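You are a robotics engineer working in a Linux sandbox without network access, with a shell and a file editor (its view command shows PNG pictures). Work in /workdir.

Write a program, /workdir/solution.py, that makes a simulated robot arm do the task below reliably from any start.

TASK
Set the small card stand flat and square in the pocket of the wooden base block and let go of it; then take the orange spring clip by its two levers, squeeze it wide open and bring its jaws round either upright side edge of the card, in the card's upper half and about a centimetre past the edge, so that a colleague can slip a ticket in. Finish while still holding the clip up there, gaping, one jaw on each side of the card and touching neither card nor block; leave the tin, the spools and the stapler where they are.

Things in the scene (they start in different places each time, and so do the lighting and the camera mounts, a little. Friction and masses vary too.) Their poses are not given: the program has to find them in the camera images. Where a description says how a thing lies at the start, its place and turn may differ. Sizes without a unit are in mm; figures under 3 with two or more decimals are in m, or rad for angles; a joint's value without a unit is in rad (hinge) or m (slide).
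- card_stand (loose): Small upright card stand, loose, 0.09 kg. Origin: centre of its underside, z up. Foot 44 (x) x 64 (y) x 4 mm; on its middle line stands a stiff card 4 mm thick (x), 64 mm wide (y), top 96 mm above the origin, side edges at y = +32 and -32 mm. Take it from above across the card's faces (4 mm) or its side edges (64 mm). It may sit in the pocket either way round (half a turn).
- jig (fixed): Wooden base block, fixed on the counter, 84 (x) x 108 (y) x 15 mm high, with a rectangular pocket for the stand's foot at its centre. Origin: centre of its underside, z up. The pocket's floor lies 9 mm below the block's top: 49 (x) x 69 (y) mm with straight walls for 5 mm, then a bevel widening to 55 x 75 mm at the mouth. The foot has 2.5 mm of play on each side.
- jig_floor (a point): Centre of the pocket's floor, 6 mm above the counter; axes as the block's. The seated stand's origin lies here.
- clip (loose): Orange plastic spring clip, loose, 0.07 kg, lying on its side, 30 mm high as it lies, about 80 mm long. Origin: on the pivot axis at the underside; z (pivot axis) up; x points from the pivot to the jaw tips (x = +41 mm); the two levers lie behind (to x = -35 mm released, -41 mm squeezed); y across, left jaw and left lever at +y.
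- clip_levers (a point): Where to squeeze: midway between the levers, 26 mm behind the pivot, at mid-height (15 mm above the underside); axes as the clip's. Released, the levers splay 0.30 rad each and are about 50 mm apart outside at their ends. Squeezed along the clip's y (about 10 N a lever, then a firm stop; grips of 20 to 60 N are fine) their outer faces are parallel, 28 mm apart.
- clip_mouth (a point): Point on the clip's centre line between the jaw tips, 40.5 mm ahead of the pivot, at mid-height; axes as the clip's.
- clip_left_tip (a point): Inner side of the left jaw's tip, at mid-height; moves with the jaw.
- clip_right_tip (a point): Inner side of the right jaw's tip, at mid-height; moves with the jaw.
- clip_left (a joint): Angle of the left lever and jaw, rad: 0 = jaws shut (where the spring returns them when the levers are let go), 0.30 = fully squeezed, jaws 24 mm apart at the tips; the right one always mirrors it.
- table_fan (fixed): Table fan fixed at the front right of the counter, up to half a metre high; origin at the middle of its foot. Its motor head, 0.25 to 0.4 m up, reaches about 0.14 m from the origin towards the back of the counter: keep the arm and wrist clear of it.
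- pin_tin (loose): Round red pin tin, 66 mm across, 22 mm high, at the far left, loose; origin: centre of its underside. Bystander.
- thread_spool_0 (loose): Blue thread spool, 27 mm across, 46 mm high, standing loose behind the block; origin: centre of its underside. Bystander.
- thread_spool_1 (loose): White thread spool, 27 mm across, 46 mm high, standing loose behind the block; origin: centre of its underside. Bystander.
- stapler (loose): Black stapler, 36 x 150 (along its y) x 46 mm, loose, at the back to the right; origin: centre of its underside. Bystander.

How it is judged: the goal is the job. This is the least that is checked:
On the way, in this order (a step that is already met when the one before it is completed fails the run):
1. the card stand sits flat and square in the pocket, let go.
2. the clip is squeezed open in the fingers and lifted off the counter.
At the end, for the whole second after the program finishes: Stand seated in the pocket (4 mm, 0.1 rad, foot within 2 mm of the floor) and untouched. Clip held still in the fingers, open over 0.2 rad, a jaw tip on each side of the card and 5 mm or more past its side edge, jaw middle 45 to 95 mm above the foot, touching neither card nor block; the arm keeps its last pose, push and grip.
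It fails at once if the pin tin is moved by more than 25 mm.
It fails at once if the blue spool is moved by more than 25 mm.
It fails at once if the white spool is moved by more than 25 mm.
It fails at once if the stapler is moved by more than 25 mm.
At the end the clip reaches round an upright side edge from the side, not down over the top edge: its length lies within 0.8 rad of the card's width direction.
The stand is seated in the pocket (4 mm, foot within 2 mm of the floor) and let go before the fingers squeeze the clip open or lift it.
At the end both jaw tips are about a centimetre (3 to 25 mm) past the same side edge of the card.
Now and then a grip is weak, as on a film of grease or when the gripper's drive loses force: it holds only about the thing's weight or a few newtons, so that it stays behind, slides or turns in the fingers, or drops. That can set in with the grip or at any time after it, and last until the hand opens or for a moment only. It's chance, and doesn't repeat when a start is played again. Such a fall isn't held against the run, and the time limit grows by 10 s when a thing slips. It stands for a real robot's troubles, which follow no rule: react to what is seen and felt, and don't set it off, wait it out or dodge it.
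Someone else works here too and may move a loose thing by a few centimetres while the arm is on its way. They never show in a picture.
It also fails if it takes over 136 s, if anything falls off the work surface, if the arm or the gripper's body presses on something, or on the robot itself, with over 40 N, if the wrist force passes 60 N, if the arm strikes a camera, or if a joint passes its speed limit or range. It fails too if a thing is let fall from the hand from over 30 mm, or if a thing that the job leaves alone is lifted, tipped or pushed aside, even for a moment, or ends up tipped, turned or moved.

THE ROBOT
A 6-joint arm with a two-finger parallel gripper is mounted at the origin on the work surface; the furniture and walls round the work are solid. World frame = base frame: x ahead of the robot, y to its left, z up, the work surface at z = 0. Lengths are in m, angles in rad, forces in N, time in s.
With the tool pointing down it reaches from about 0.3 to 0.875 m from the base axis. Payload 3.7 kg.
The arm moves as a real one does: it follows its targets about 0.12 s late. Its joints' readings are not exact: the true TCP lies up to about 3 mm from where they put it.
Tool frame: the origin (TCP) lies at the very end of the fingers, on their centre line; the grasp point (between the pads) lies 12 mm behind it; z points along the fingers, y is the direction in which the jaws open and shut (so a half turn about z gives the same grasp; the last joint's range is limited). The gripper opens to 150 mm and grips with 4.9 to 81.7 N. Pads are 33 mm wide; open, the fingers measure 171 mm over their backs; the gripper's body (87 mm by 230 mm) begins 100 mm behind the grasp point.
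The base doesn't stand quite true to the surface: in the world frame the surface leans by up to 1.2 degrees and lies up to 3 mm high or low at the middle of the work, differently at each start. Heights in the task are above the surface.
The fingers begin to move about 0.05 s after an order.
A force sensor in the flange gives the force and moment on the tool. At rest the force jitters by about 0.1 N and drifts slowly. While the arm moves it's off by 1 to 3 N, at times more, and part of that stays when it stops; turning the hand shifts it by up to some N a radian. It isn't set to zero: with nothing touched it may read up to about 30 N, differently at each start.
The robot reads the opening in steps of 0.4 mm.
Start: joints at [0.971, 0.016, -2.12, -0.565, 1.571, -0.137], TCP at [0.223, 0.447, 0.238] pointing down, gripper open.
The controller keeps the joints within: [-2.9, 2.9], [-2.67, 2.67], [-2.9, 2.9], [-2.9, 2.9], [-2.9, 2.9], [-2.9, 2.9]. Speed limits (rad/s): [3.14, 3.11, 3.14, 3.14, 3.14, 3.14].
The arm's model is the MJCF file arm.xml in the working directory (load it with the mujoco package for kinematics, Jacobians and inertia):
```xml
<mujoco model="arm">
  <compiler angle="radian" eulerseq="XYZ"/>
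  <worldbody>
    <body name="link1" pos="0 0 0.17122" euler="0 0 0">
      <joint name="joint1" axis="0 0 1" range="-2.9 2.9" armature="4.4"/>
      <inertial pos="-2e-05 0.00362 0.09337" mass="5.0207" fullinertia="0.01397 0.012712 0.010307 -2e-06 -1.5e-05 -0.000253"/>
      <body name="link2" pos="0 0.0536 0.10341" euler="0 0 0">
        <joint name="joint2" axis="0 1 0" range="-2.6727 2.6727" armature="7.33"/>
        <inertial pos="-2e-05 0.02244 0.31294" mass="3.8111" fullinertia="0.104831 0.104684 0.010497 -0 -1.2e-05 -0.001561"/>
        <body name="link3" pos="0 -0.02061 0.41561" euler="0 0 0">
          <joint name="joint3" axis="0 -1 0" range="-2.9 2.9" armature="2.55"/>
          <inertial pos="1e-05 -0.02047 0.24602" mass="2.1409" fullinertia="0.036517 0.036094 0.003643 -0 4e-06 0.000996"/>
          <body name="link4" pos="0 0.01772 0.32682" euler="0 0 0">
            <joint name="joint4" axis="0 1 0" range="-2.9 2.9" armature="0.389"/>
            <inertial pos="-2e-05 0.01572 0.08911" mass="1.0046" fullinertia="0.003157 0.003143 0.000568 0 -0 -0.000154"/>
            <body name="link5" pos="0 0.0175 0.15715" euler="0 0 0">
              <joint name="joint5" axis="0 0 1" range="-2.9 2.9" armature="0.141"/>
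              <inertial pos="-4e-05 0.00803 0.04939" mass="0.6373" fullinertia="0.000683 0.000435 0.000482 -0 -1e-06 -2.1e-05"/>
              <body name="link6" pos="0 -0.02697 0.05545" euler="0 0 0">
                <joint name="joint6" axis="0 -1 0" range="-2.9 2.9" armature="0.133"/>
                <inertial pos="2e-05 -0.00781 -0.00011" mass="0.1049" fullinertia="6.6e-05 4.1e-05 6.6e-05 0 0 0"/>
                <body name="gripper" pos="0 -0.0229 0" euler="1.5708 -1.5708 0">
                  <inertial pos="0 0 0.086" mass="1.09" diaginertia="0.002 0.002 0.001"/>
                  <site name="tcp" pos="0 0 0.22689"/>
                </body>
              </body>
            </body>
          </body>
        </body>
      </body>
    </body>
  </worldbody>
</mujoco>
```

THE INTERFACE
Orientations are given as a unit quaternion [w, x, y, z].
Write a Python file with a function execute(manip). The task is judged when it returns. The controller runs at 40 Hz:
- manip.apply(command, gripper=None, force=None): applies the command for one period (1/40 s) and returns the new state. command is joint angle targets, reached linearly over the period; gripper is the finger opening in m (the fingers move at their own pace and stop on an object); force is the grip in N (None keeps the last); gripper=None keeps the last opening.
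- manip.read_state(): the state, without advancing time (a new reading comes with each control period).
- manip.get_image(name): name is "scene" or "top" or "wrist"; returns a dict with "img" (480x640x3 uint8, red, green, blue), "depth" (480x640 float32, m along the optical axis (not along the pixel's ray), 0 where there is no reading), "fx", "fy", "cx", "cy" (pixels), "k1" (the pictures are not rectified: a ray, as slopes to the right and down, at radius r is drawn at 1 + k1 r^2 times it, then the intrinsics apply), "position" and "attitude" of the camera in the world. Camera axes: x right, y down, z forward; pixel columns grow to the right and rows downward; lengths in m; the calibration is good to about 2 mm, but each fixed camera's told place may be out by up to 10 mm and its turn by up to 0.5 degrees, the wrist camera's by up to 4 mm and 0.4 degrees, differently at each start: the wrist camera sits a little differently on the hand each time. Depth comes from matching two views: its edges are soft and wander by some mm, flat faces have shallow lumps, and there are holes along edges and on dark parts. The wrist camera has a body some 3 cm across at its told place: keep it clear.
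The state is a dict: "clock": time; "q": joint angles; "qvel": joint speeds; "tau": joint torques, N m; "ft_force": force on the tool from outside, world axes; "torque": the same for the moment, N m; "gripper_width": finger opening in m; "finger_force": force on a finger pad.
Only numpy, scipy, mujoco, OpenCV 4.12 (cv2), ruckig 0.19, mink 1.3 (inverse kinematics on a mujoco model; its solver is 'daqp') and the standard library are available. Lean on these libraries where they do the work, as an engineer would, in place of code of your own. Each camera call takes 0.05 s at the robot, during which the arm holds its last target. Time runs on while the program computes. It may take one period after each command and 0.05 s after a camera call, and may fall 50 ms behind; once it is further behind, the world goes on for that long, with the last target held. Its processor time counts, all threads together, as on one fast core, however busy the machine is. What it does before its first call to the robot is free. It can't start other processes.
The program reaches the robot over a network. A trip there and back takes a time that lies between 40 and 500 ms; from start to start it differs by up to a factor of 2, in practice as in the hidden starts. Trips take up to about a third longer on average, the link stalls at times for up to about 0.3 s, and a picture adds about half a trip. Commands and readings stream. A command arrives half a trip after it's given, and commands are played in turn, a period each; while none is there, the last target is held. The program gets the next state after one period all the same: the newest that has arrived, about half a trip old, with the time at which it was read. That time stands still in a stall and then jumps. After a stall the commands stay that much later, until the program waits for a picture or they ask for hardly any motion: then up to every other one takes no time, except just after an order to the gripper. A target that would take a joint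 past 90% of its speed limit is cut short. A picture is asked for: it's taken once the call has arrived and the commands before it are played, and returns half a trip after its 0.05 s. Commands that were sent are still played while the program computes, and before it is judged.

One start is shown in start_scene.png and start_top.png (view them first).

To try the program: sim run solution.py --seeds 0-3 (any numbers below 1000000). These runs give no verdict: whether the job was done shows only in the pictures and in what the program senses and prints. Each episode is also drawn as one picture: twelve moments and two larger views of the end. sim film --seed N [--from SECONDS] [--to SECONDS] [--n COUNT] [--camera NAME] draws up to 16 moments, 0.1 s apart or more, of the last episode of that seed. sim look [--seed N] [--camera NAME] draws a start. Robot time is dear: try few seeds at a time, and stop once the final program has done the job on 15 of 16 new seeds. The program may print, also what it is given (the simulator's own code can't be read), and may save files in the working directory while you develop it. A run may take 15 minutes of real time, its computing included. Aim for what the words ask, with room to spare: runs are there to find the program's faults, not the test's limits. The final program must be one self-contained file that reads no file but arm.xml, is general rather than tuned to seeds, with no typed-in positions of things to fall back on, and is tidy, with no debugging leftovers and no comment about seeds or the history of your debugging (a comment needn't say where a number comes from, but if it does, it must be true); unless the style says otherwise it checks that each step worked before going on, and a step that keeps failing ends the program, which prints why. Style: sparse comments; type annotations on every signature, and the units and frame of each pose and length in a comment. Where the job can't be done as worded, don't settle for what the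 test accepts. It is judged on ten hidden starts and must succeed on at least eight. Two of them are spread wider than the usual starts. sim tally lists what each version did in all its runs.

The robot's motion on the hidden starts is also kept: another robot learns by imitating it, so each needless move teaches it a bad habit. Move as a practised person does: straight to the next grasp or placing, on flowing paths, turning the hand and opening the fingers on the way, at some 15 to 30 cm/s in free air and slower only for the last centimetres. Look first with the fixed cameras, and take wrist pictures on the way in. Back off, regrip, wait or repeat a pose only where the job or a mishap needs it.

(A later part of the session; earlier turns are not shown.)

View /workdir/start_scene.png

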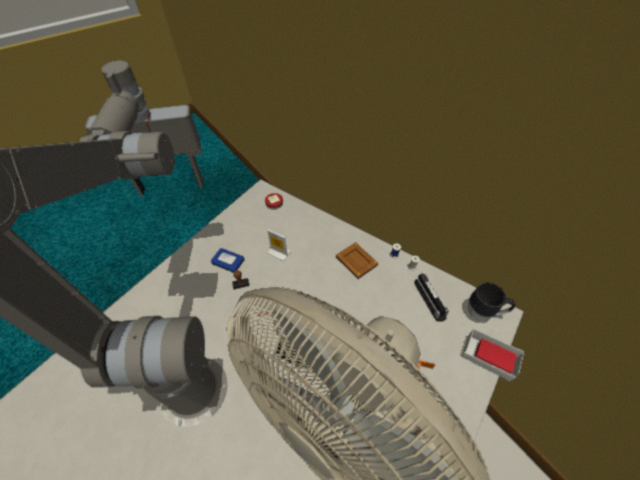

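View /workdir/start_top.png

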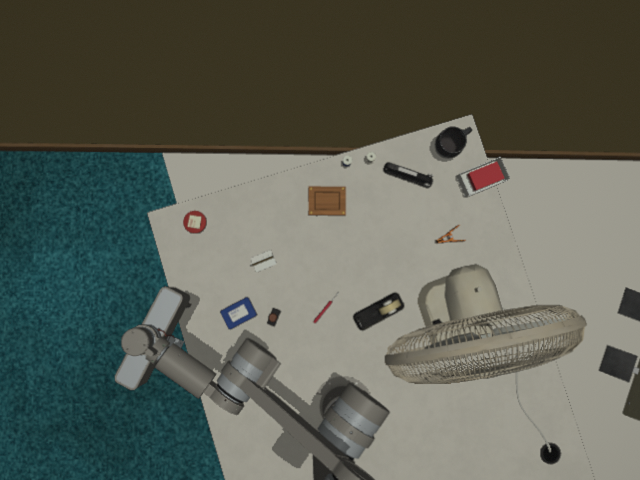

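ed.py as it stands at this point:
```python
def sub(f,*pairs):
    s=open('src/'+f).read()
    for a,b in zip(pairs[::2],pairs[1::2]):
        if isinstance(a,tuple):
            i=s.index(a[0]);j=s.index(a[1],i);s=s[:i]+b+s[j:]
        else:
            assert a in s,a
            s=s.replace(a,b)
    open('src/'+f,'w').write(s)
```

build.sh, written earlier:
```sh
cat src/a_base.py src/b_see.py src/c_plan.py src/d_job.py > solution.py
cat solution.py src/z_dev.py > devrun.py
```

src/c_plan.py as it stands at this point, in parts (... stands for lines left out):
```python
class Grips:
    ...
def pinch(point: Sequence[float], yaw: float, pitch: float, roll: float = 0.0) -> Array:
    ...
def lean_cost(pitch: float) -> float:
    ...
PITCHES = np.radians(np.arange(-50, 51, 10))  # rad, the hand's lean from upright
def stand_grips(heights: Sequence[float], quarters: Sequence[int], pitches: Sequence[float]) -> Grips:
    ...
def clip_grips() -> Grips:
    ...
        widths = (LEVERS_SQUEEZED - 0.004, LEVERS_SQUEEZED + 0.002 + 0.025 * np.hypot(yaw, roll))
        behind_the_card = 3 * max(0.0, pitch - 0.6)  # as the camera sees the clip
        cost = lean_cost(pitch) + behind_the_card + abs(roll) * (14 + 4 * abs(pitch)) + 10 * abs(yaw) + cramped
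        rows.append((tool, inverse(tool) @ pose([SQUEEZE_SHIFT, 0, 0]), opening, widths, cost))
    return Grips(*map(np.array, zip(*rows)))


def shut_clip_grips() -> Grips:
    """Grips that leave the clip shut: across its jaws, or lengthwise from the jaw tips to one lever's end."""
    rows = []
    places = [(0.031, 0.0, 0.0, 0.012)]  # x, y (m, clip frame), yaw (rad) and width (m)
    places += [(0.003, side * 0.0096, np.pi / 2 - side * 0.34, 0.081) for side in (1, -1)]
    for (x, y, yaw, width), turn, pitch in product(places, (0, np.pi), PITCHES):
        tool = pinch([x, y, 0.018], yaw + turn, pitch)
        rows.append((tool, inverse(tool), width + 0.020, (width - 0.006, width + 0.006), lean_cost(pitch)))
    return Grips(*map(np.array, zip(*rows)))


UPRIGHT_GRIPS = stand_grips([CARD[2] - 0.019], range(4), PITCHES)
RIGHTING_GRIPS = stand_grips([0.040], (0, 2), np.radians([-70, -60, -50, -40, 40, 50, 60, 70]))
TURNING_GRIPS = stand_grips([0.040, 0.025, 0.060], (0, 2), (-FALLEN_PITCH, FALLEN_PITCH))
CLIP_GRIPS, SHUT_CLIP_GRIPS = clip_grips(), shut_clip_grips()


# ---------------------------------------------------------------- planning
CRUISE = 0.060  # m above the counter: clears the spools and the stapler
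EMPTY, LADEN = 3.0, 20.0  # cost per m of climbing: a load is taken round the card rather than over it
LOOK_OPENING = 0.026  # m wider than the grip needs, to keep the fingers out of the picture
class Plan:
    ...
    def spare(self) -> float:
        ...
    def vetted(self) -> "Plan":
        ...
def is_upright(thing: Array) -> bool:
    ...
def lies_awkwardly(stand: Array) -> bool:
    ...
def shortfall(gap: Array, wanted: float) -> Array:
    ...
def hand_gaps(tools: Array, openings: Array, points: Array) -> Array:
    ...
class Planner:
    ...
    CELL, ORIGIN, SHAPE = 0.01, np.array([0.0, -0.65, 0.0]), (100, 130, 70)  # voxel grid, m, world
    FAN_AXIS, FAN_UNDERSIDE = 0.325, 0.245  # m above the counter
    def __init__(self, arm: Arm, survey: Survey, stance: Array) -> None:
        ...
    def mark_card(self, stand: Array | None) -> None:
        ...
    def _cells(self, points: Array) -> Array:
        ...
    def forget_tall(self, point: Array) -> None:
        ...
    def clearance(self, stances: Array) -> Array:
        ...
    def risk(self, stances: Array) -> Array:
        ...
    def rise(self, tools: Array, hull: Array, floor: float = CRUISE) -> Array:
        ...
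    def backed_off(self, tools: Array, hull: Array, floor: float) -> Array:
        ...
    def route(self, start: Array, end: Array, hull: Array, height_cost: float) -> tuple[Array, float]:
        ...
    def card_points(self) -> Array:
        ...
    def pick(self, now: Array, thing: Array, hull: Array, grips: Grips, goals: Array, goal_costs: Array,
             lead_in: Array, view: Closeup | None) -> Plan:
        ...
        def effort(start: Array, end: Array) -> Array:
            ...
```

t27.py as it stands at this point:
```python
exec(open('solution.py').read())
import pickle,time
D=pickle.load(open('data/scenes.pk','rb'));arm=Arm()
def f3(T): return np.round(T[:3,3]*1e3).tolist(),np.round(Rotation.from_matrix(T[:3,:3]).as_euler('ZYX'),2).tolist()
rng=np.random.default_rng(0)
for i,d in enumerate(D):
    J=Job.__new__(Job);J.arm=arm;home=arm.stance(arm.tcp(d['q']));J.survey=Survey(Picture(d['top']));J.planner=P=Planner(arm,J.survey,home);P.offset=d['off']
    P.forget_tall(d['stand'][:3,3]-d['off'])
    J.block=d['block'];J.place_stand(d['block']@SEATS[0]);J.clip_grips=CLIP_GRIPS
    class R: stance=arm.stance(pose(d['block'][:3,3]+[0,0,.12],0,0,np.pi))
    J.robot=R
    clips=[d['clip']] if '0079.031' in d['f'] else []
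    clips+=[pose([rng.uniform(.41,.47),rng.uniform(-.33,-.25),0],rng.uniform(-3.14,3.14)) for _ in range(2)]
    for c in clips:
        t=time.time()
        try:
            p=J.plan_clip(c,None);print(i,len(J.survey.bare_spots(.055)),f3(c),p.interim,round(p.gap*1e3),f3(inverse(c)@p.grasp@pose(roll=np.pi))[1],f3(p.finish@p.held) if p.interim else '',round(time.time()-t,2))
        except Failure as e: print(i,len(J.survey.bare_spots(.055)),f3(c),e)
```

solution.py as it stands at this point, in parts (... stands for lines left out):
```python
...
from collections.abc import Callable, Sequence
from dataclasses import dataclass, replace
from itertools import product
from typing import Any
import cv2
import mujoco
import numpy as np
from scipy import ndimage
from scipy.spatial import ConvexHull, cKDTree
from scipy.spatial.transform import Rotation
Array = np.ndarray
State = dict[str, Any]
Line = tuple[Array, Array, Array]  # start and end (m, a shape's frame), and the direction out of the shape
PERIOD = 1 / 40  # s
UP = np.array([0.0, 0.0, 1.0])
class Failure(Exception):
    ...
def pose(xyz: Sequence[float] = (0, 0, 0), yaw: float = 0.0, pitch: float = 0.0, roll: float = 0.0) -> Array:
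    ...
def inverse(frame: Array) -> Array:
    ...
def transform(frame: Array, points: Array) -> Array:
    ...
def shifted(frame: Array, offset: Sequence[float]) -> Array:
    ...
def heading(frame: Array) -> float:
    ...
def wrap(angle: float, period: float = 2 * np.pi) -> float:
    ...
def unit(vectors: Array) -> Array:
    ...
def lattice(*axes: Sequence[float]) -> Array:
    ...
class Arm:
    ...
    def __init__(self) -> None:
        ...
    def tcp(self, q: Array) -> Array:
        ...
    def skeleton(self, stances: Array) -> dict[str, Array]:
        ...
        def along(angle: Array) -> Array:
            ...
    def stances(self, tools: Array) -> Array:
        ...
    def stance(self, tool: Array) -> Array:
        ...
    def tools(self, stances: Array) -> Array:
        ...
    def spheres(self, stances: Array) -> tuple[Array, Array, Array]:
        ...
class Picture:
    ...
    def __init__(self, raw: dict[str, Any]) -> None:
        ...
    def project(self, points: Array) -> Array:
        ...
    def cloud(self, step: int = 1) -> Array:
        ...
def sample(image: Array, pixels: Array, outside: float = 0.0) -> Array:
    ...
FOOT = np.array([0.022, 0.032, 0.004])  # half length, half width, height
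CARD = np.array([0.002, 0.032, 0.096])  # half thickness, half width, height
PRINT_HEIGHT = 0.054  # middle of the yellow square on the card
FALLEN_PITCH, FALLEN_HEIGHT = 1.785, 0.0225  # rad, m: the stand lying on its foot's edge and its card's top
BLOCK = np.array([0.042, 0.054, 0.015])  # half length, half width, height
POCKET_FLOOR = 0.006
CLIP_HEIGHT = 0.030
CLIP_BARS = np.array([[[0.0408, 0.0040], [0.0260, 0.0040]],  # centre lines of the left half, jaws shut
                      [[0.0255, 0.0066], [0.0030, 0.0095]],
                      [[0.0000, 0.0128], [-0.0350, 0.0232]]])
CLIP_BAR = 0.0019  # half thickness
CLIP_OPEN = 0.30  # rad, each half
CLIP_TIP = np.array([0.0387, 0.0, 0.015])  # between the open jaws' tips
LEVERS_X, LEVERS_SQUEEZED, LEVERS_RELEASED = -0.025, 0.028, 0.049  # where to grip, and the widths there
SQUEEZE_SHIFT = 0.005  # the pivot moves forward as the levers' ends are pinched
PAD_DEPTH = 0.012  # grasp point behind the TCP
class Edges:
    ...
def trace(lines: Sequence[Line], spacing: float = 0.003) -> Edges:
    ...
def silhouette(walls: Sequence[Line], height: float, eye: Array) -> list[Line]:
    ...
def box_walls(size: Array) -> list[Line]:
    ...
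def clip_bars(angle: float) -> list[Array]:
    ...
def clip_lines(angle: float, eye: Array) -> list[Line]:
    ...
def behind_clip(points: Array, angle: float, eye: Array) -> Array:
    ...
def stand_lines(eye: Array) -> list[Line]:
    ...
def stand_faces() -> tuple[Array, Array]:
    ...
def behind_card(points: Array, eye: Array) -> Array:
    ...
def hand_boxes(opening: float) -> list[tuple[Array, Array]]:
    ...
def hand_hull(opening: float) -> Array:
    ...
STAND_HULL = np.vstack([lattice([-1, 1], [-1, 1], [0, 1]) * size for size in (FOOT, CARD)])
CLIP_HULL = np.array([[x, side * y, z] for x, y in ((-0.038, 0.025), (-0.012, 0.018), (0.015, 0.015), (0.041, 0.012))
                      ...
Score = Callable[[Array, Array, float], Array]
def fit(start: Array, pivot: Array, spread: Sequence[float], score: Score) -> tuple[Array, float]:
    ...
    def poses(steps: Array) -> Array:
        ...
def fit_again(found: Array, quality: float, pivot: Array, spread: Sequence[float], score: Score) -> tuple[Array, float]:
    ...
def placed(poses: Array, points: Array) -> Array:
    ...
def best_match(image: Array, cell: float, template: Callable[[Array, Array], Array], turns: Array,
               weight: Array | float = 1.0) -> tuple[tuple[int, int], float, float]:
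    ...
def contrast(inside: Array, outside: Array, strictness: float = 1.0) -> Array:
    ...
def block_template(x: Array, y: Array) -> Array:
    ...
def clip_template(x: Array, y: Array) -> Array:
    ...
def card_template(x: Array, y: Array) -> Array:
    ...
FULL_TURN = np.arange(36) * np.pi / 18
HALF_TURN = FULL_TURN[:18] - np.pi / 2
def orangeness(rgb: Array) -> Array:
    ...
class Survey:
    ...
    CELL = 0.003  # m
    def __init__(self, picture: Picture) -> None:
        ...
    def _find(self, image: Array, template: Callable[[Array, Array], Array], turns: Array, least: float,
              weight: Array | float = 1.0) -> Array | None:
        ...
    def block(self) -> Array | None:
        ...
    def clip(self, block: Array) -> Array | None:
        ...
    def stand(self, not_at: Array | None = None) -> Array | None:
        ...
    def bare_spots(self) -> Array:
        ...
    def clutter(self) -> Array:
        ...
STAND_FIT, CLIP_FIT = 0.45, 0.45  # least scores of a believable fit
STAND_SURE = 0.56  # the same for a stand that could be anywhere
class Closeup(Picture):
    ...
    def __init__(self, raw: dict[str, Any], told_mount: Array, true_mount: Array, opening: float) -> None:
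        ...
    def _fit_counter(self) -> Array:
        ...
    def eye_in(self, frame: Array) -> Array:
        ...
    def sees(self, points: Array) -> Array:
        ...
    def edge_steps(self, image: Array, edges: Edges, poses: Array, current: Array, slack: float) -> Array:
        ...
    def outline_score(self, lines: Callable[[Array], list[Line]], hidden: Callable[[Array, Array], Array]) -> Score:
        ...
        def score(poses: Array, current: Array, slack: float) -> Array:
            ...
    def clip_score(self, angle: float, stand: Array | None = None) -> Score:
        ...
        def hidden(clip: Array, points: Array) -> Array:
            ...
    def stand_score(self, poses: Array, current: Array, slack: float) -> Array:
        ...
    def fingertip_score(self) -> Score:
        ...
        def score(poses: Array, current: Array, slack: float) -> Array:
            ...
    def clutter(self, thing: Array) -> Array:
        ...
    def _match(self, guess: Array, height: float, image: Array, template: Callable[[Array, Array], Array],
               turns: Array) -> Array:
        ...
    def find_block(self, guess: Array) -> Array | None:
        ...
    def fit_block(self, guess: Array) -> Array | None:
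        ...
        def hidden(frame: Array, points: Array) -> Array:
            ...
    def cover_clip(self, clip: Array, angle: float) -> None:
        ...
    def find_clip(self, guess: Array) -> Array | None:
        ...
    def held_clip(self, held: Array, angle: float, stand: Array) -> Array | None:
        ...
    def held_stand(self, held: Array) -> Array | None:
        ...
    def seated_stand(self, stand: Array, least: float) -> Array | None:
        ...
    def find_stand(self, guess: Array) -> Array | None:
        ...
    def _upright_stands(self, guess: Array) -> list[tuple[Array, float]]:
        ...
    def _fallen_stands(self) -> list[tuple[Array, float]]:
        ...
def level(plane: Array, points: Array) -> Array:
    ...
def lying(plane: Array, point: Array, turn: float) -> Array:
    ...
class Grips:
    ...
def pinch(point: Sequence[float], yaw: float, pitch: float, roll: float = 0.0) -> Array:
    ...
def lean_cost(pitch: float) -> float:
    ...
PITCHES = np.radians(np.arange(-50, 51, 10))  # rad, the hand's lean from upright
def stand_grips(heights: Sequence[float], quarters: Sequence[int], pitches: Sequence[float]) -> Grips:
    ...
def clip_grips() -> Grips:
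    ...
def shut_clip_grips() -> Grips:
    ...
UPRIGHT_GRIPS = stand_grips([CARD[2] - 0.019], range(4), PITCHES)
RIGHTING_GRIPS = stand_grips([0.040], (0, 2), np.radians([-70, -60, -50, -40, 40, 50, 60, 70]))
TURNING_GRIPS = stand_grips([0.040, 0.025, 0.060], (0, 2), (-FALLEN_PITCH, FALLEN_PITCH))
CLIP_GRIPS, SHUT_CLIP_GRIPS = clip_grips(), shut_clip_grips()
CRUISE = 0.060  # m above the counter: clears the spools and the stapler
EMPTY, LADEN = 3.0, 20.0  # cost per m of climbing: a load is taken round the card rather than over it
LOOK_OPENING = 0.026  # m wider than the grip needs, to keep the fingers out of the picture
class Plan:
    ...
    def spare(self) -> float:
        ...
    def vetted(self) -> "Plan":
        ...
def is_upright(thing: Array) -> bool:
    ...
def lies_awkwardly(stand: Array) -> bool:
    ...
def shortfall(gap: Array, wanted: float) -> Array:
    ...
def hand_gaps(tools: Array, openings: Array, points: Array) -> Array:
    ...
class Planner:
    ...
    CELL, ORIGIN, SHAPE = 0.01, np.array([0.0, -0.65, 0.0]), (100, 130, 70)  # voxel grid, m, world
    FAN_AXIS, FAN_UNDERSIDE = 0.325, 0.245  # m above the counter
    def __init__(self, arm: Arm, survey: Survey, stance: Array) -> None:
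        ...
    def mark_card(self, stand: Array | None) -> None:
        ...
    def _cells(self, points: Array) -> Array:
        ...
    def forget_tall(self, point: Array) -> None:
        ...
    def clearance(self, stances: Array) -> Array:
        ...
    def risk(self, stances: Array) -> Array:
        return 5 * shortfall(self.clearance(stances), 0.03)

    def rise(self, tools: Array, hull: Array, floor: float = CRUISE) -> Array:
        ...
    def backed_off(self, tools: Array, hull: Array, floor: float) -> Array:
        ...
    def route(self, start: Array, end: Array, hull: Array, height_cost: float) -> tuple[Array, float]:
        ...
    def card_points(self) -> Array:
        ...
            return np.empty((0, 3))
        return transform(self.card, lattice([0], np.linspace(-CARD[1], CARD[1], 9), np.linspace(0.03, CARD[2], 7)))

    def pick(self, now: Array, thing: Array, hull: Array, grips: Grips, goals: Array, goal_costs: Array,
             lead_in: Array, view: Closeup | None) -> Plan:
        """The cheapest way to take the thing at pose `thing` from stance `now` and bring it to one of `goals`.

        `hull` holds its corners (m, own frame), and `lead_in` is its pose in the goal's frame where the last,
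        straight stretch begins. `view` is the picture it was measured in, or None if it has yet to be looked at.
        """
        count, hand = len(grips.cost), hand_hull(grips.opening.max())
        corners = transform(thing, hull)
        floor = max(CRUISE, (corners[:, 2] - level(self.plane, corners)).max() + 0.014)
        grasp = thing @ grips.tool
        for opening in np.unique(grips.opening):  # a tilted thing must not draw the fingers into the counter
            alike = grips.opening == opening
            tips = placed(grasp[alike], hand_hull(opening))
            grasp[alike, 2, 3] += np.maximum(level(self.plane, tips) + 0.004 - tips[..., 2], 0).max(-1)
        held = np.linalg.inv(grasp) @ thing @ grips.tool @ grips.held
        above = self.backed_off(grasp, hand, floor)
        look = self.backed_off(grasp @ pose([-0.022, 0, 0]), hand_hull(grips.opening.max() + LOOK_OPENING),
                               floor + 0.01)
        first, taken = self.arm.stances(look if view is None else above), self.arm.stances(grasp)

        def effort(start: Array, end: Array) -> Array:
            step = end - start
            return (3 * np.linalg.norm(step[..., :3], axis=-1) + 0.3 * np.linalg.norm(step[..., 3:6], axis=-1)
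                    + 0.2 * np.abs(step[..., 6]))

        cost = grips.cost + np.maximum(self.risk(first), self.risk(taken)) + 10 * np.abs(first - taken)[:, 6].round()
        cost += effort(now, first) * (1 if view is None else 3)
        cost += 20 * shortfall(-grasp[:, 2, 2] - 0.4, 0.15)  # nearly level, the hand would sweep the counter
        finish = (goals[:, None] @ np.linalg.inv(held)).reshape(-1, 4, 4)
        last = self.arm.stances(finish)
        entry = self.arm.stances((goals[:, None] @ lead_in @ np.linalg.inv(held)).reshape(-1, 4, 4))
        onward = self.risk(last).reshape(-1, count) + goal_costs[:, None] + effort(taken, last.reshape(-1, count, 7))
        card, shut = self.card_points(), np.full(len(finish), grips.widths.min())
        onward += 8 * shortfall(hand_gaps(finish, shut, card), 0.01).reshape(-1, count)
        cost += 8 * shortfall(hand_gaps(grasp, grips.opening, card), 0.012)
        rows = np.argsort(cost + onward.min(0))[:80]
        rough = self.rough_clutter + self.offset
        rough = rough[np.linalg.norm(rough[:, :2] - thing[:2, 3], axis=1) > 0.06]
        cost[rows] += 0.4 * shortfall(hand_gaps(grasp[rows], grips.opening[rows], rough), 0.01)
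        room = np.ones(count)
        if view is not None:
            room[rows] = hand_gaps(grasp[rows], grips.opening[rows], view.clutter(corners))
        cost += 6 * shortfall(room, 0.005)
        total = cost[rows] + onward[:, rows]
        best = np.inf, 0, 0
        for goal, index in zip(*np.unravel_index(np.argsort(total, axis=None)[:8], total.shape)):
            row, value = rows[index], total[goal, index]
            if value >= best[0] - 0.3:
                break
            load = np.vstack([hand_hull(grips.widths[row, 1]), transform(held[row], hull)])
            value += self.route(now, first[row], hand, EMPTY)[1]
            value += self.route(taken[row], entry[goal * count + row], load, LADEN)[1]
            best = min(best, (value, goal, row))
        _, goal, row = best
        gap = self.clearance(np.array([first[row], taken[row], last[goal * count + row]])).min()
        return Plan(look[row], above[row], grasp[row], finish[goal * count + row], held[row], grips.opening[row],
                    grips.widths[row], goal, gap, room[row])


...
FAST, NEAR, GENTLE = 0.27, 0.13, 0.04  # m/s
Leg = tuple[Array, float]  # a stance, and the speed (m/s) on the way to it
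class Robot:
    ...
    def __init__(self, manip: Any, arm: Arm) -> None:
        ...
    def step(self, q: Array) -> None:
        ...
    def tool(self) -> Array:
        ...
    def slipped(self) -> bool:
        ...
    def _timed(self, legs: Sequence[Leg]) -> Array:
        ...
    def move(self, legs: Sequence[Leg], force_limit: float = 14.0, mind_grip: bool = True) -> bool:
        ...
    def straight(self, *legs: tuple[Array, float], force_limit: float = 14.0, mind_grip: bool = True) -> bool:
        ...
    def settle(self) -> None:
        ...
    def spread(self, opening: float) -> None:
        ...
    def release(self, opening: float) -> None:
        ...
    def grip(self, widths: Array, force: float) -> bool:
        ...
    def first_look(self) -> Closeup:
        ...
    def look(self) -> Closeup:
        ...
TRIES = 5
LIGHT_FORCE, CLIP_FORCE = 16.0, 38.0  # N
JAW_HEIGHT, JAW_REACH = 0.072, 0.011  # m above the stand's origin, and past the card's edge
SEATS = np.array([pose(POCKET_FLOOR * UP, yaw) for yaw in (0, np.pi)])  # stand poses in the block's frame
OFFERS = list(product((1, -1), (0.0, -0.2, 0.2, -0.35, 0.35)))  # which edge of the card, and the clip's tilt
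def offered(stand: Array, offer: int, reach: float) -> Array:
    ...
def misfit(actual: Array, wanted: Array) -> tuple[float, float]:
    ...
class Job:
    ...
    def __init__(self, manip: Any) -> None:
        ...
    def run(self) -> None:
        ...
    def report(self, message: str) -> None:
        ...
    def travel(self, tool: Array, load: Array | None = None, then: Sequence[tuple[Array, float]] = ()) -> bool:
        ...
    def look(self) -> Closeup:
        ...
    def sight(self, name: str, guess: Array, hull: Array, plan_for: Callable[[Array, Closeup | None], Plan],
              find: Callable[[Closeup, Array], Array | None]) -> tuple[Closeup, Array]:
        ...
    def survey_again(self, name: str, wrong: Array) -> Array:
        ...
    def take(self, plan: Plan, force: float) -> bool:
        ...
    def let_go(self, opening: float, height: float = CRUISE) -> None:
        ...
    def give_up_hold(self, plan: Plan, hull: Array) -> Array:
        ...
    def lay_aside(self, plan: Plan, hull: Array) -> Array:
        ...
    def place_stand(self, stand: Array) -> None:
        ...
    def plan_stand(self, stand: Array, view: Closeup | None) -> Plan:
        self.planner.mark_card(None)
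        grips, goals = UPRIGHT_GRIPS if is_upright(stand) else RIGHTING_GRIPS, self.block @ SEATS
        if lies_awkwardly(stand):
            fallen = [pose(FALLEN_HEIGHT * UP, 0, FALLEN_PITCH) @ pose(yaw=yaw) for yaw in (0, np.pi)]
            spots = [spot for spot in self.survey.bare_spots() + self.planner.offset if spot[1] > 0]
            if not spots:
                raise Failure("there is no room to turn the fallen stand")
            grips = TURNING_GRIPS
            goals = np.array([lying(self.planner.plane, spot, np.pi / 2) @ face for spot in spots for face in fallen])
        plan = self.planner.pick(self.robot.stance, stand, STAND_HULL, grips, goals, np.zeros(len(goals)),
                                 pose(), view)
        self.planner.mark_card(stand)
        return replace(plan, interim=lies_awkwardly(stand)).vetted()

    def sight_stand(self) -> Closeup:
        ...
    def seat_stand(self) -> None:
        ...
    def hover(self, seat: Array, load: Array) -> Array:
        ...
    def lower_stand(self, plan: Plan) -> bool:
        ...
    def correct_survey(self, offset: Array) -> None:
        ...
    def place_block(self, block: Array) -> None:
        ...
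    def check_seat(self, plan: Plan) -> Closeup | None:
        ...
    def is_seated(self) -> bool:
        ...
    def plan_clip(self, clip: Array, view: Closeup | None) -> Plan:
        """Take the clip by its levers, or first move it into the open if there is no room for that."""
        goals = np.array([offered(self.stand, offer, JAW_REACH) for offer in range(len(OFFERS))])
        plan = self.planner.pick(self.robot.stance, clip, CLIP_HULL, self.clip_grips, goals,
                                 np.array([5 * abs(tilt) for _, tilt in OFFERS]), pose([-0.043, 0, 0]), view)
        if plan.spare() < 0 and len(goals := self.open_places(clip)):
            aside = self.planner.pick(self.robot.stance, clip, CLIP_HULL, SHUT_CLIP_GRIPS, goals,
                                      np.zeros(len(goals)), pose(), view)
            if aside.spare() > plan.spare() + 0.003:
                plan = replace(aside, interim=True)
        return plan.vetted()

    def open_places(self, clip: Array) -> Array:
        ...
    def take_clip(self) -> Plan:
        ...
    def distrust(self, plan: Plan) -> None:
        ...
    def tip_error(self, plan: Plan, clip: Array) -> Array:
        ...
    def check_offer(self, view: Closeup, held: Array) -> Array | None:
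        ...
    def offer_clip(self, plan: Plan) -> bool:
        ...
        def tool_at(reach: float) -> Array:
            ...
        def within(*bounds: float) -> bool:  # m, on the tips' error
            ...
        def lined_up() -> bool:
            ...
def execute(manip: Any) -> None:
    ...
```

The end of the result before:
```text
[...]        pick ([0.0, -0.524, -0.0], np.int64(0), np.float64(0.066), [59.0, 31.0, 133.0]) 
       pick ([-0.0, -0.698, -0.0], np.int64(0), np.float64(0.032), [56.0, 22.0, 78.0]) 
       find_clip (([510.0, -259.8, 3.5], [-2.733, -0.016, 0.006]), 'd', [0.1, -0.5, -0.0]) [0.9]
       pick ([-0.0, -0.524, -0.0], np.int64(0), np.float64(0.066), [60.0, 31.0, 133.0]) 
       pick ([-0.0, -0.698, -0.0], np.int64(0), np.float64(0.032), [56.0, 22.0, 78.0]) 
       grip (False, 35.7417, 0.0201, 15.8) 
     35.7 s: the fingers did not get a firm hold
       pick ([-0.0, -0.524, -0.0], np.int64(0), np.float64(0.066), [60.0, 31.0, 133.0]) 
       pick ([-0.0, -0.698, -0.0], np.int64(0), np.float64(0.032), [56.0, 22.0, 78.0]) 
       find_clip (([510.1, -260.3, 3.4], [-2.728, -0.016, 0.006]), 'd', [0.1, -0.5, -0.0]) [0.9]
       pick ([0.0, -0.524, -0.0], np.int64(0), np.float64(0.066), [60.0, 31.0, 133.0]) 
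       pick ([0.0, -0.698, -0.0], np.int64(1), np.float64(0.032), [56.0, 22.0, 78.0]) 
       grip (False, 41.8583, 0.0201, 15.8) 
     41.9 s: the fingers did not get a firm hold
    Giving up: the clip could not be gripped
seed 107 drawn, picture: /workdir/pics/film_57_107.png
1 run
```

```bash
cd /workdir && cat > e37.py <<'EOF'
from ed import sub
sub('c_plan.py',("def shut_clip_grips","UPRIGHT_GRIPS ="),'''def shut_clip_grips() -> Grips:
    """Lengthwise grips, from the jaw tips to one lever's end, which leave the clip shut."""
    rows, width = [], 0.081  # m
    for side, quarter, pitch in product((1, -1), (1, -1), PITCHES):
        tool = pinch([0.003, side * 0.0096, 0.018], quarter * np.pi / 2 - side * 0.34, pitch)
        rows.append((tool, inverse(tool), width + 0.020, (width - 0.005, width + 0.005), lean_cost(pitch)))
    return Grips(*map(np.array, zip(*rows)))


''')
EOF
python e37.py && sh build.sh && python t27.py | grep -v False | cut -c1-110
```

View /workdir/pics/film_56_105.png

```text
Traceback (most recent call last):
  File "/workdir/t27.py", line 17, in <module>
    p=J.plan_clip(c,None);print(i,len(J.survey.bare_spots(.055)),f3(c),p.interim,round(p.gap*1e3),f3(inverse(c)@p.grasp@pose(roll=np.pi))[1],f3(p.finish@p.held) if p.interim else '',round(time.time()-t,2))
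                                      ~~~~~~~~~~~~~~~~~~~^^^^^^
TypeError: Survey.bare_spots() takes 1 positional argument but 2 were given
```

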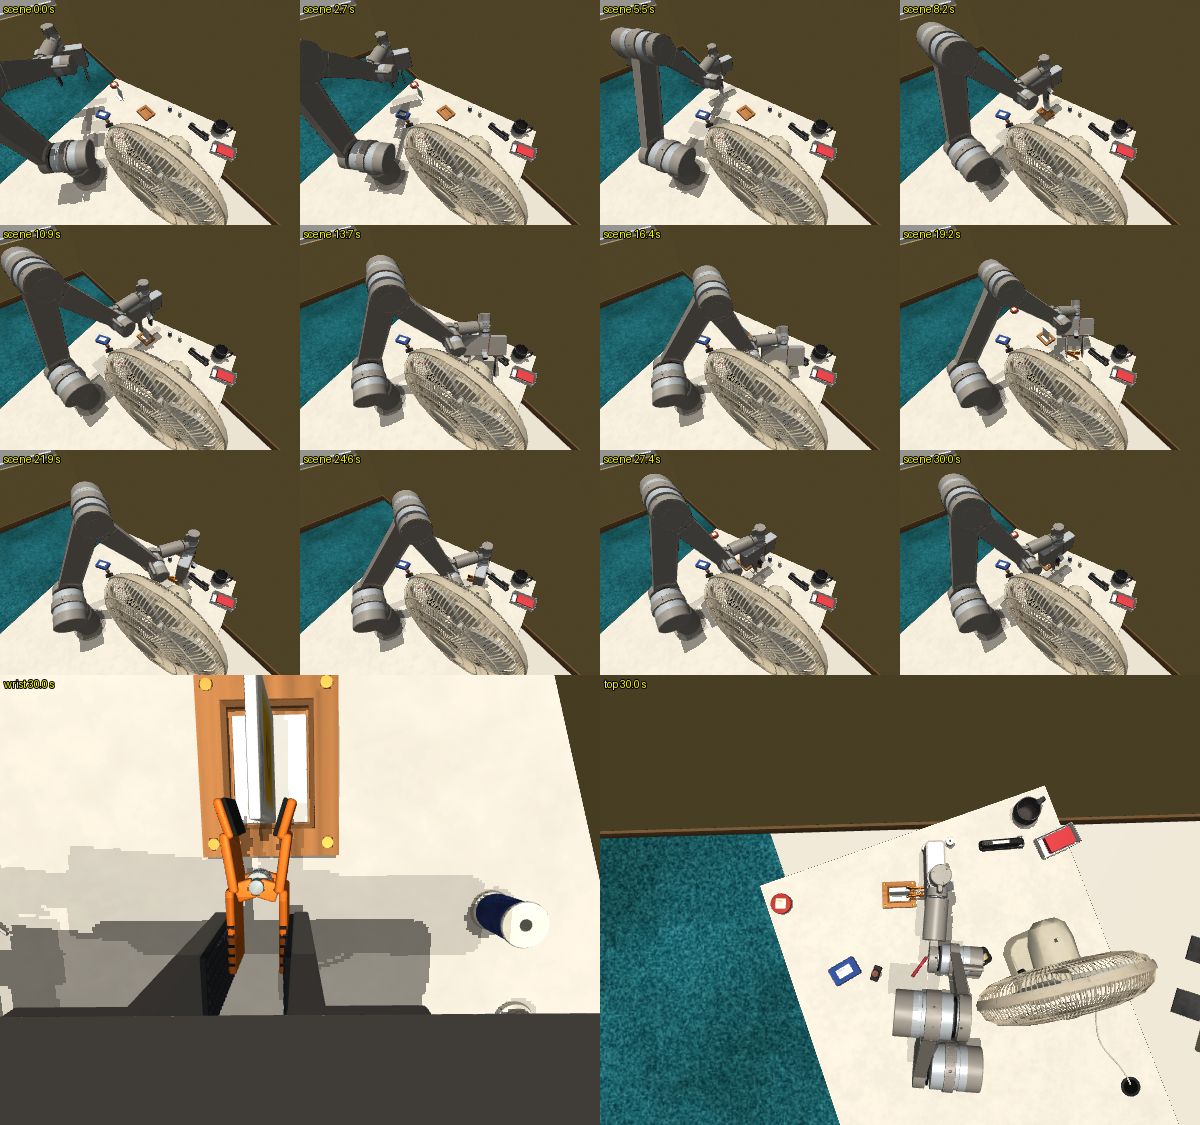

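```bash
cd /workdir && sed -i 's/bare_spots(.055)/bare_spots()/g' t27.py && cat > t28.py <<'EOF'
import sys;exec(open('solution.py').read())
import pickle,time
cv2.setNumThreads(1)
D=pickle.load(open('data/scenes.pk','rb'));arm=Arm()
o=lambda T:(*T[:2,3].round(2).tolist(),round(heading(T),1))
rng=np.random.default_rng(int(sys.argv[1]));U=rng.uniform
class Fake(Robot):
    def __init__(s,st): s.stance=st;s.opening=.15;s.min=[];s.t=0;s.holding=None
    def move(s,legs,*a,**k):
        p=s._timed(legs);s.t+=len(p)*PERIOD;c=P.clearance(p);s.min.append(round(c.min()*1e3));s.stance=p[-1];return True
for n in range(int(sys.argv[2])):
    d=D[rng.integers(len(D))]
    J=Job.__new__(Job);J.arm=arm;home=arm.stance(arm.tcp(d['q']));J.survey=Survey(Picture(d['top']));J.planner=P=Planner(arm,J.survey,home);P.offset=d['off']
    P.forget_tall(d['stand'][:3,3]-d['off']);J.clip_grips=CLIP_GRIPS;J.robot=R=Fake(home)
    while 1:
        b=pose([U(.38,.68),U(-.1,.22),0],U(-.7,.7));l=[U(.36,.64),U(.17,.48),0];r=[U(.42,.66),U(-.32,-.04),0]
        if rng.random()<.5:l,r=r,l
        s=pose(l,U(-1.57,1.57));c=pose(r,U(-3.14,3.14))
        if min(np.linalg.norm((x-b)[:2,3]) for x in(s,c))>.13:break
    J.block=b;J.stand=s
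    try:
        p=J.plan_stand(s,None);R.opening=p.opening+LOOK_OPENING;J.travel(p.look);R.straight((p.above,NEAR),(p.grasp,NEAR));R.opening=p.widths[0];P.mark_card(None)
        load=transform(p.held,STAND_HULL);J.travel(J.hover(p.finish,load),load);R.straight((p.finish,NEAR));J.place_stand(b@SEATS[p.goal]);R.opening=p.opening+LOOK_OPENING
        R.straight((P.backed_off(R.tool()[None],hand_hull(R.opening),CARD[2]+.022)[0],.2));k=0;cc=c
        while 1:
            p=J.plan_clip(cc,None);R.opening=p.opening+LOOK_OPENING;J.travel(p.look);R.straight((p.above,NEAR),(p.grasp,NEAR));R.opening=p.widths[0]
            if not p.interim or k>2:break
            k+=1;J.travel(shifted(p.finish,.02*UP),transform(p.held,CLIP_HULL),[(p.finish,GENTLE)]);cc=p.finish@p.held;R.straight((P.backed_off(R.tool()[None],hand_hull(p.opening),CRUISE)[0],.2))
        at=lambda x:offered(J.stand,p.goal,x)@inverse(p.held)
        J.travel(at(-.032),transform(p.held,CLIP_HULL),[(at(-.014),NEAR)]);R.straight((at(.011),.05))
        print('BAD' if min(R.min)<5 or k>1 else 'ok',k,o(b),o(s),o(c),R.min,round(R.t,1),np.round(Rotation.from_matrix((inverse(cc)@p.grasp@pose(roll=np.pi))[:3,:3]).as_euler('ZYX'),1),p.goal,flush=True)
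    except Failure as e: print('FAIL',o(b),o(s),o(c),R.min,e,flush=True)
EOF
export OMP_NUM_THREADS=1 OPENBLAS_NUM_THREADS=1; nproc; for i in 1 2 3 4; do python t28.py $i 60 > mc$i.txt & done; wait; cat mc?.txt | cut -d' ' -f1,2 | sort | uniq -c; cat mc?.txt | grep -v "^ok 0"
```

```text
1
Traceback (most recent call last):
  File "/workdir/t28.py", line 22, in <module>
    p=J.plan_stand(s,None);R.opening=p.opening+LOOK_OPENING;J.travel(p.look);R.straight((p.above,NEAR),(p.grasp,NEAR));R.opening=p.widths[0];P.mark_card(None)
                                                            ~~~~~~~~^^^^^^^^
  File "<string>", line 1229, in travel
  File "/workdir/t28.py", line 10, in move
    p=s._timed(legs);s.t+=len(p)*PERIOD;c=P.clearance(p);s.min.append(round(c.min()*1e3));s.stance=p[-1];return True
  File "<string>", line 1069, in _timed
AttributeError: 'Fake' object has no attribute 'arm'
Traceback (most recent call last):
  File "/workdir/t28.py", line 22, in <module>
    p=J.plan_stand(s,None);R.opening=p.opening+LOOK_OPENING;J.travel(p.look);R.straight((p.above,NEAR),(p.grasp,NEAR));R.opening=p.widths[0];P.mark_card(None)
                                                            ~~~~~~~~^^^^^^^^
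  File "<string>", line 1229, in travel
  File "/workdir/t28.py", line 10, in move
    p=s._timed(legs);s.t+=len(p)*PERIOD;c=P.clearance(p);s.min.append(round(c.min()*1e3));s.stance=p[-1];return True
  File "<string>", line 1069, in _timed
AttributeError: 'Fake' object has no attribute 'arm'
Traceback (most recent call last):
  File "/workdir/t28.py", line 22, in <module>
    p=J.plan_stand(s,None);R.opening=p.opening+LOOK_OPENING;J.travel(p.look);R.straight((p.above,NEAR),(p.grasp,NEAR));R.opening=p.widths[0];P.mark_card(None)
                                                            ~~~~~~~~^^^^^^^^
  File "<string>", line 1229, in travel
  File "/workdir/t28.py", line 10, in move
    p=s._timed(legs);s.t+=len(p)*PERIOD;c=P.clearance(p);s.min.append(round(c.min()*1e3));s.stance=p[-1];return True
  File "<string>", line 1069, in _timed
AttributeError: 'Fake' object has no attribute 'arm'
Traceback (most recent call last):
  File "/workdir/t28.py", line 22, in <module>
    p=J.plan_stand(s,None);R.opening=p.opening+LOOK_OPENING;J.travel(p.look);R.straight((p.above,NEAR),(p.grasp,NEAR));R.opening=p.widths[0];P.mark_card(None)
                                                            ~~~~~~~~^^^^^^^^
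  File "<string>", line 1229, in travel
  File "/workdir/t28.py", line 10, in move
    p=s._timed(legs);s.t+=len(p)*PERIOD;c=P.clearance(p);s.min.append(round(c.min()*1e3));s.stance=p[-1];return True
  File "<string>", line 1069, in _timed
AttributeError: 'Fake' object has no attribute 'arm'
```

```bash
cd /workdir && sed -i 's/s.stance=st;/s.arm=arm;s.stance=st;/' t28.py; export OMP_NUM_THREADS=1 OPENBLAS_NUM_THREADS=1; time python t28.py 1 240 > mc1.txt; cut -d' ' -f1,2 mc1.txt| sort | uniq -c; grep -v "^ok 0" mc1.txt
```

```text
      8 BAD 0
      3 BAD 1
      1 FAIL (0.41,
    224 ok 0
      4 ok 1
ok 1 (0.52, 0.18, -0.3) (0.37, 0.43, 0.8) (0.43, -0.29, -1.0) [151, 95, 95, 138, 138, 97, 28, 28, 24, 24, 29, 24, 50] 18.0 [ 0.  0. -0.] 5
BAD 1 (0.42, 0.05, 0.5) (0.49, 0.36, 0.5) (0.44, -0.24, -0.8) [156, 169, 64, 57, 57, 46, 19, 19, -1, -1, 33, -1000, -1000] 17.4 [-0.  -0.2 -0. ] 2
BAD 0 (0.62, 0.11, 0.2) (0.43, -0.31, 0.2) (0.43, 0.21, -0.5) [36, 34, 26, -3, -1000, -1000, 92, 97, 113] 15.9 [ 0.  0. -0.] 5
ok 1 (0.4, 0.12, 0.6) (0.58, 0.18, 0.3) (0.43, -0.18, 2.4) [153, 147, 33, 31, 31, 38, 23, 23, 98, 98, 123, 21, 23] 17.7 [ 0.   0.3 -0. ] 5
BAD 0 (0.66, -0.0, 0.1) (0.44, -0.22, 0.3) (0.48, 0.42, 2.6) [58, 19, 1, 1, 9, 9, 162, 74, 74] 15.6 [ 0.  0. -0.] 5
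BAD 1 (0.52, 0.07, -0.4) (0.46, 0.31, -0.9) (0.44, -0.32, 1.9) [156, 163, 57, 56, 56, 48, 15, 15, -4, -4, 37, 24, 39] 16.9 [ 0.   0.3 -0. ] 5
BAD 0 (0.52, 0.09, -0.7) (0.48, 0.32, -0.2) (0.65, -0.15, -0.0) [144, 164, 67, 66, 66, 53, 52, 0, 9] 10.8 [-0.   0.2 -0. ] 5
ok 1 (0.48, -0.07, 0.3) (0.58, 0.39, -1.1) (0.46, -0.31, -1.3) [130, 157, 76, 71, 71, 27, 19, 19, 23, 23, 80, 36, 26] 18.9 [ 0.  -0.3 -0. ] 5
BAD 0 (0.57, -0.0, 0.1) (0.43, 0.38, 1.2) (0.45, -0.18, -1.1) [133, 158, 63, 63, 63, 35, 6, -8, 112] 12.7 [ 0.1 -0.8 -0.4] 0
BAD 0 (0.51, 0.11, -0.2) (0.52, 0.42, 0.2) (0.55, -0.06, -2.6) [161, 179, 87, 86, 86, 77, 64, 0, 8] 13.8 [ 0.  0. -0.] 5
BAD 0 (0.62, 0.11, 0.6) (0.49, -0.32, -0.0) (0.47, 0.31, -0.2) [35, 29, 19, 19, -18, -18, 160, 142, 138] 13.6 [ 0.  0. -0.] 0
BAD 0 (0.41, -0.03, -0.1) (0.49, 0.24, -1.3) (0.48, -0.23, -0.6) [130, 146, 26, 25, 25, 9, 2, 11, 21] 13.4 [-0.   0.9 -0. ] 7
BAD 1 (0.62, -0.05, -0.5) (0.57, 0.46, 0.2) (0.46, -0.3, -1.6) [145, 159, 83, 81, 81, 39, 20, 20, -1000, -1000, 33, 14, 22] 19.6 [ 0.  0. -0.] 5
ok 1 (0.39, -0.09, 0.1) (0.5, 0.37, -0.9) (0.63, -0.28, 2.7) [151, 147, 26, 23, 23, 36, 32, 32, 49, 25, 30, 75, 60] 20.2 [ 0.  -0.5 -0. ] 3
BAD 0 (0.66, -0.02, -0.4) (0.48, -0.23, -1.3) (0.55, 0.43, -1.1) [82, 44, 29, 29, 3, 3, 171, 22, 31] 14.2 [ 0.  0. -0.] 0
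FAIL (0.41, -0.09, 0.4) (0.5, -0.32, -1.2) (0.61, 0.21, 0.4) [] there is no grip that keeps the arm in reach and clear of the fan

real	6m39.383s
user	6m30.690s
sys	0m8.446s
```

```bash
cd /workdir && cat > e38.py <<'EOF'
from ed import sub
sub('c_plan.py',
"             lead_in: Array, view: Closeup | None) -> Plan:","             view: Closeup | None, lead_in: Array | None = None) -> Plan:",
("        `hull` holds its corners",'''        """
        count, hand'''),'''        `hull` holds its corners (m, own frame). `view` is the picture it was measured in, or None if it has yet to
        be looked at. `lead_in` is its pose in the goal's frame where the last, straight stretch begins; without
        one it is set down from above and let go.
''',
'''        entry = self.arm.stances((goals[:, None] @ lead_in @ np.linalg.inv(held)).reshape(-1, 4, 4))
        onward = self.risk(last).reshape(-1, count) + goal_costs[:, None] + effort(taken, last.reshape(-1, count, 7))
''','''        if lead_in is None:
            entry = last + np.r_[0.035 * UP, np.zeros(4)]
            ends = [last, entry, self.arm.stances(finish @ pose(-0.06 * UP))]
        else:
            entry = self.arm.stances((goals[:, None] @ lead_in @ np.linalg.inv(held)).reshape(-1, 4, 4))
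            ends = [last, entry]
        arrival = self.risk(last).reshape(-1, count)
        onward = arrival + goal_costs[:, None] + effort(taken, last.reshape(-1, count, 7))
''',
'''        total = cost[rows] + onward[:, rows]
''','''        for stances in ends[1:]:
            nearby = self.risk(stances.reshape(-1, count, 7)[:, rows].reshape(-1, 7)).reshape(len(goals), -1)
            onward[:, rows] += np.maximum(nearby - arrival[:, rows], 0)
            arrival[:, rows] = np.maximum(arrival[:, rows], nearby)
        total = cost[rows] + onward[:, rows]
''',
"np.array([first[row], taken[row], last[goal * count + row]])).min()","np.array([first[row], taken[row], *(end[goal * count + row] for end in ends)])).min()",
'''        return 5 * shortfall(self.clearance(stances), 0.03)
''','''        return 5 * shortfall(self.clearance(stances), 0.03) + 4 * shortfall(self.arm.limit[5] - np.abs(stances[:, 6]), 0.05)
''',
)
sub('c_plan.py','''        return 5 * shortfall(self.clearance(stances), 0.03) + 4 * shortfall(self.arm.limit[5] - np.abs(stances[:, 6]), 0.05)
''','''        turn_left = self.arm.limit[5] - np.abs(stances[:, 6])  # rad, kept for corrections
        return 5 * shortfall(self.clearance(stances), 0.03) + 6 * shortfall(turn_left, 0.06)
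''')
sub('d_job.py',
'''np.zeros(len(goals)),
                                 pose(), view)''','''np.zeros(len(goals)), view)''',
"pose([-0.043, 0, 0]), view)","view, pose([-0.043, 0, 0]))",
"np.zeros(len(goals)), pose(), view)","np.zeros(len(goals)), view)")
EOF
python e38.py && sh build.sh && awk 'length>120{print FILENAME":"FNR": "length}' solution.py
python - <<'EOF'
s=open('/workdir/t28.py').read()
s=s.replace("    J.block=b;J.stand=s\n","    J.block=b;J.stand=s\n    if len(sys.argv)>3 and OLD[n].startswith('ok 0'): continue\n").replace("class Fake","OLD=open('mc1.txt').readlines()\nclass Fake")
s=s.replace("s.stance=p[-1];return True","s.stance=p[-1]\n        if c.min()<-.5: b=arm.skeleton(p);print('   invalid',b['q'][~b['valid']][0].round(2),(~b['valid']).sum(),len(p))\n        return True")
open('/workdir/t28.py','w').write(s)
EOF
export OMP_NUM_THREADS=1; python t28.py 1 240 x
```

```text
ok 1 (0.52, 0.18, -0.3) (0.37, 0.43, 0.8) (0.43, -0.29, -1.0) [151, 95, 95, 138, 138, 97, 28, 28, 24, 24, 29, 24, 50] 18.0 [ 0.  0. -0.] 5
   invalid [ 0.21  0.23 -2.65 -1.3   1.59  1.31] 13 91
   invalid [ 0.19  0.24 -2.65 -1.31  1.6   1.29] 15 39
BAD 1 (0.42, 0.05, 0.5) (0.49, 0.36, 0.5) (0.44, -0.24, -0.8) [156, 169, 64, 57, 57, 46, 19, 19, 29, 29, 64, -1000, -1000] 17.7 [ 0.  -0.2 -0. ] 2
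BAD 0 (0.62, 0.11, 0.2) (0.43, -0.31, 0.2) (0.43, 0.21, -0.5) [53, -8, -8, 38, 40, 36, 92, 97, 113] 14.7 [ 0.  0. -0.] 5
ok 1 (0.4, 0.12, 0.6) (0.58, 0.18, 0.3) (0.43, -0.18, 2.4) [153, 147, 33, 31, 31, 38, 23, 23, 98, 55, 62, 35, 28] 18.0 [ 0.  -0.5 -0. ] 5
BAD 0 (0.66, -0.0, 0.1) (0.44, -0.22, 0.3) (0.48, 0.42, 2.6) [58, 19, 1, 1, 9, 9, 162, 74, 74] 15.6 [ 0.  0. -0.] 5
ok 1 (0.52, 0.07, -0.4) (0.46, 0.31, -0.9) (0.44, -0.32, 1.9) [156, 163, 57, 56, 56, 48, 15, 15, 20, 20, 37, 27, 39] 17.0 [ 0.   0.3 -0. ] 5
ok 0 (0.52, 0.09, -0.7) (0.48, 0.32, -0.2) (0.65, -0.15, -0.0) [144, 164, 67, 66, 66, 30, 30, 34, 140] 12.0 [ 0.  0. -0.] 0
ok 1 (0.48, -0.07, 0.3) (0.58, 0.39, -1.1) (0.46, -0.31, -1.3) [130, 157, 76, 71, 71, 27, 19, 19, 23, 23, 80, 36, 26] 18.9 [ 0.  -0.3 -0. ] 5
BAD 0 (0.57, -0.0, 0.1) (0.43, 0.38, 1.2) (0.45, -0.18, -1.1) [133, 158, 63, 63, 63, 35, 6, -8, 112] 12.7 [ 0.1 -0.8 -0.4] 0
ok 0 (0.51, 0.11, -0.2) (0.52, 0.42, 0.2) (0.55, -0.06, -2.6) [161, 179, 87, 86, 86, 77, 64, 64, 155] 12.7 [ 0.  0. -0.] 0
ok 0 (0.62, 0.11, 0.6) (0.49, -0.32, -0.0) (0.47, 0.31, -0.2) [35, 9, 9, 42, 17, 17, 160, 142, 138] 13.5 [ 0.  0. -0.] 0
BAD 0 (0.41, -0.03, -0.1) (0.49, 0.24, -1.3) (0.48, -0.23, -0.6) [130, 146, 26, 25, 25, 9, 2, 11, 21] 13.4 [-0.   0.9 -0. ] 7
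BAD 0 (0.62, -0.05, -0.5) (0.57, 0.46, 0.2) (0.46, -0.3, -1.6) [145, 159, 83, 81, 81, 68, 10, -1, 11] 14.2 [-0.3 -0.9 -0. ] 4
ok 1 (0.39, -0.09, 0.1) (0.5, 0.37, -0.9) (0.63, -0.28, 2.7) [151, 147, 26, 23, 23, 36, 32, 32, 49, 25, 30, 75, 60] 20.2 [ 0.  -0.5 -0. ] 3
ok 0 (0.66, -0.02, -0.4) (0.48, -0.23, -1.3) (0.55, 0.43, -1.1) [54, 16, 16, 39, 24, 24, 165, 38, 39] 14.1 [ 0.   0.2 -0. ] 0
FAIL (0.41, -0.09, 0.4) (0.5, -0.32, -1.2) (0.61, 0.21, 0.4) [] there is no grip that keeps the arm in reach and clear of the fan
```

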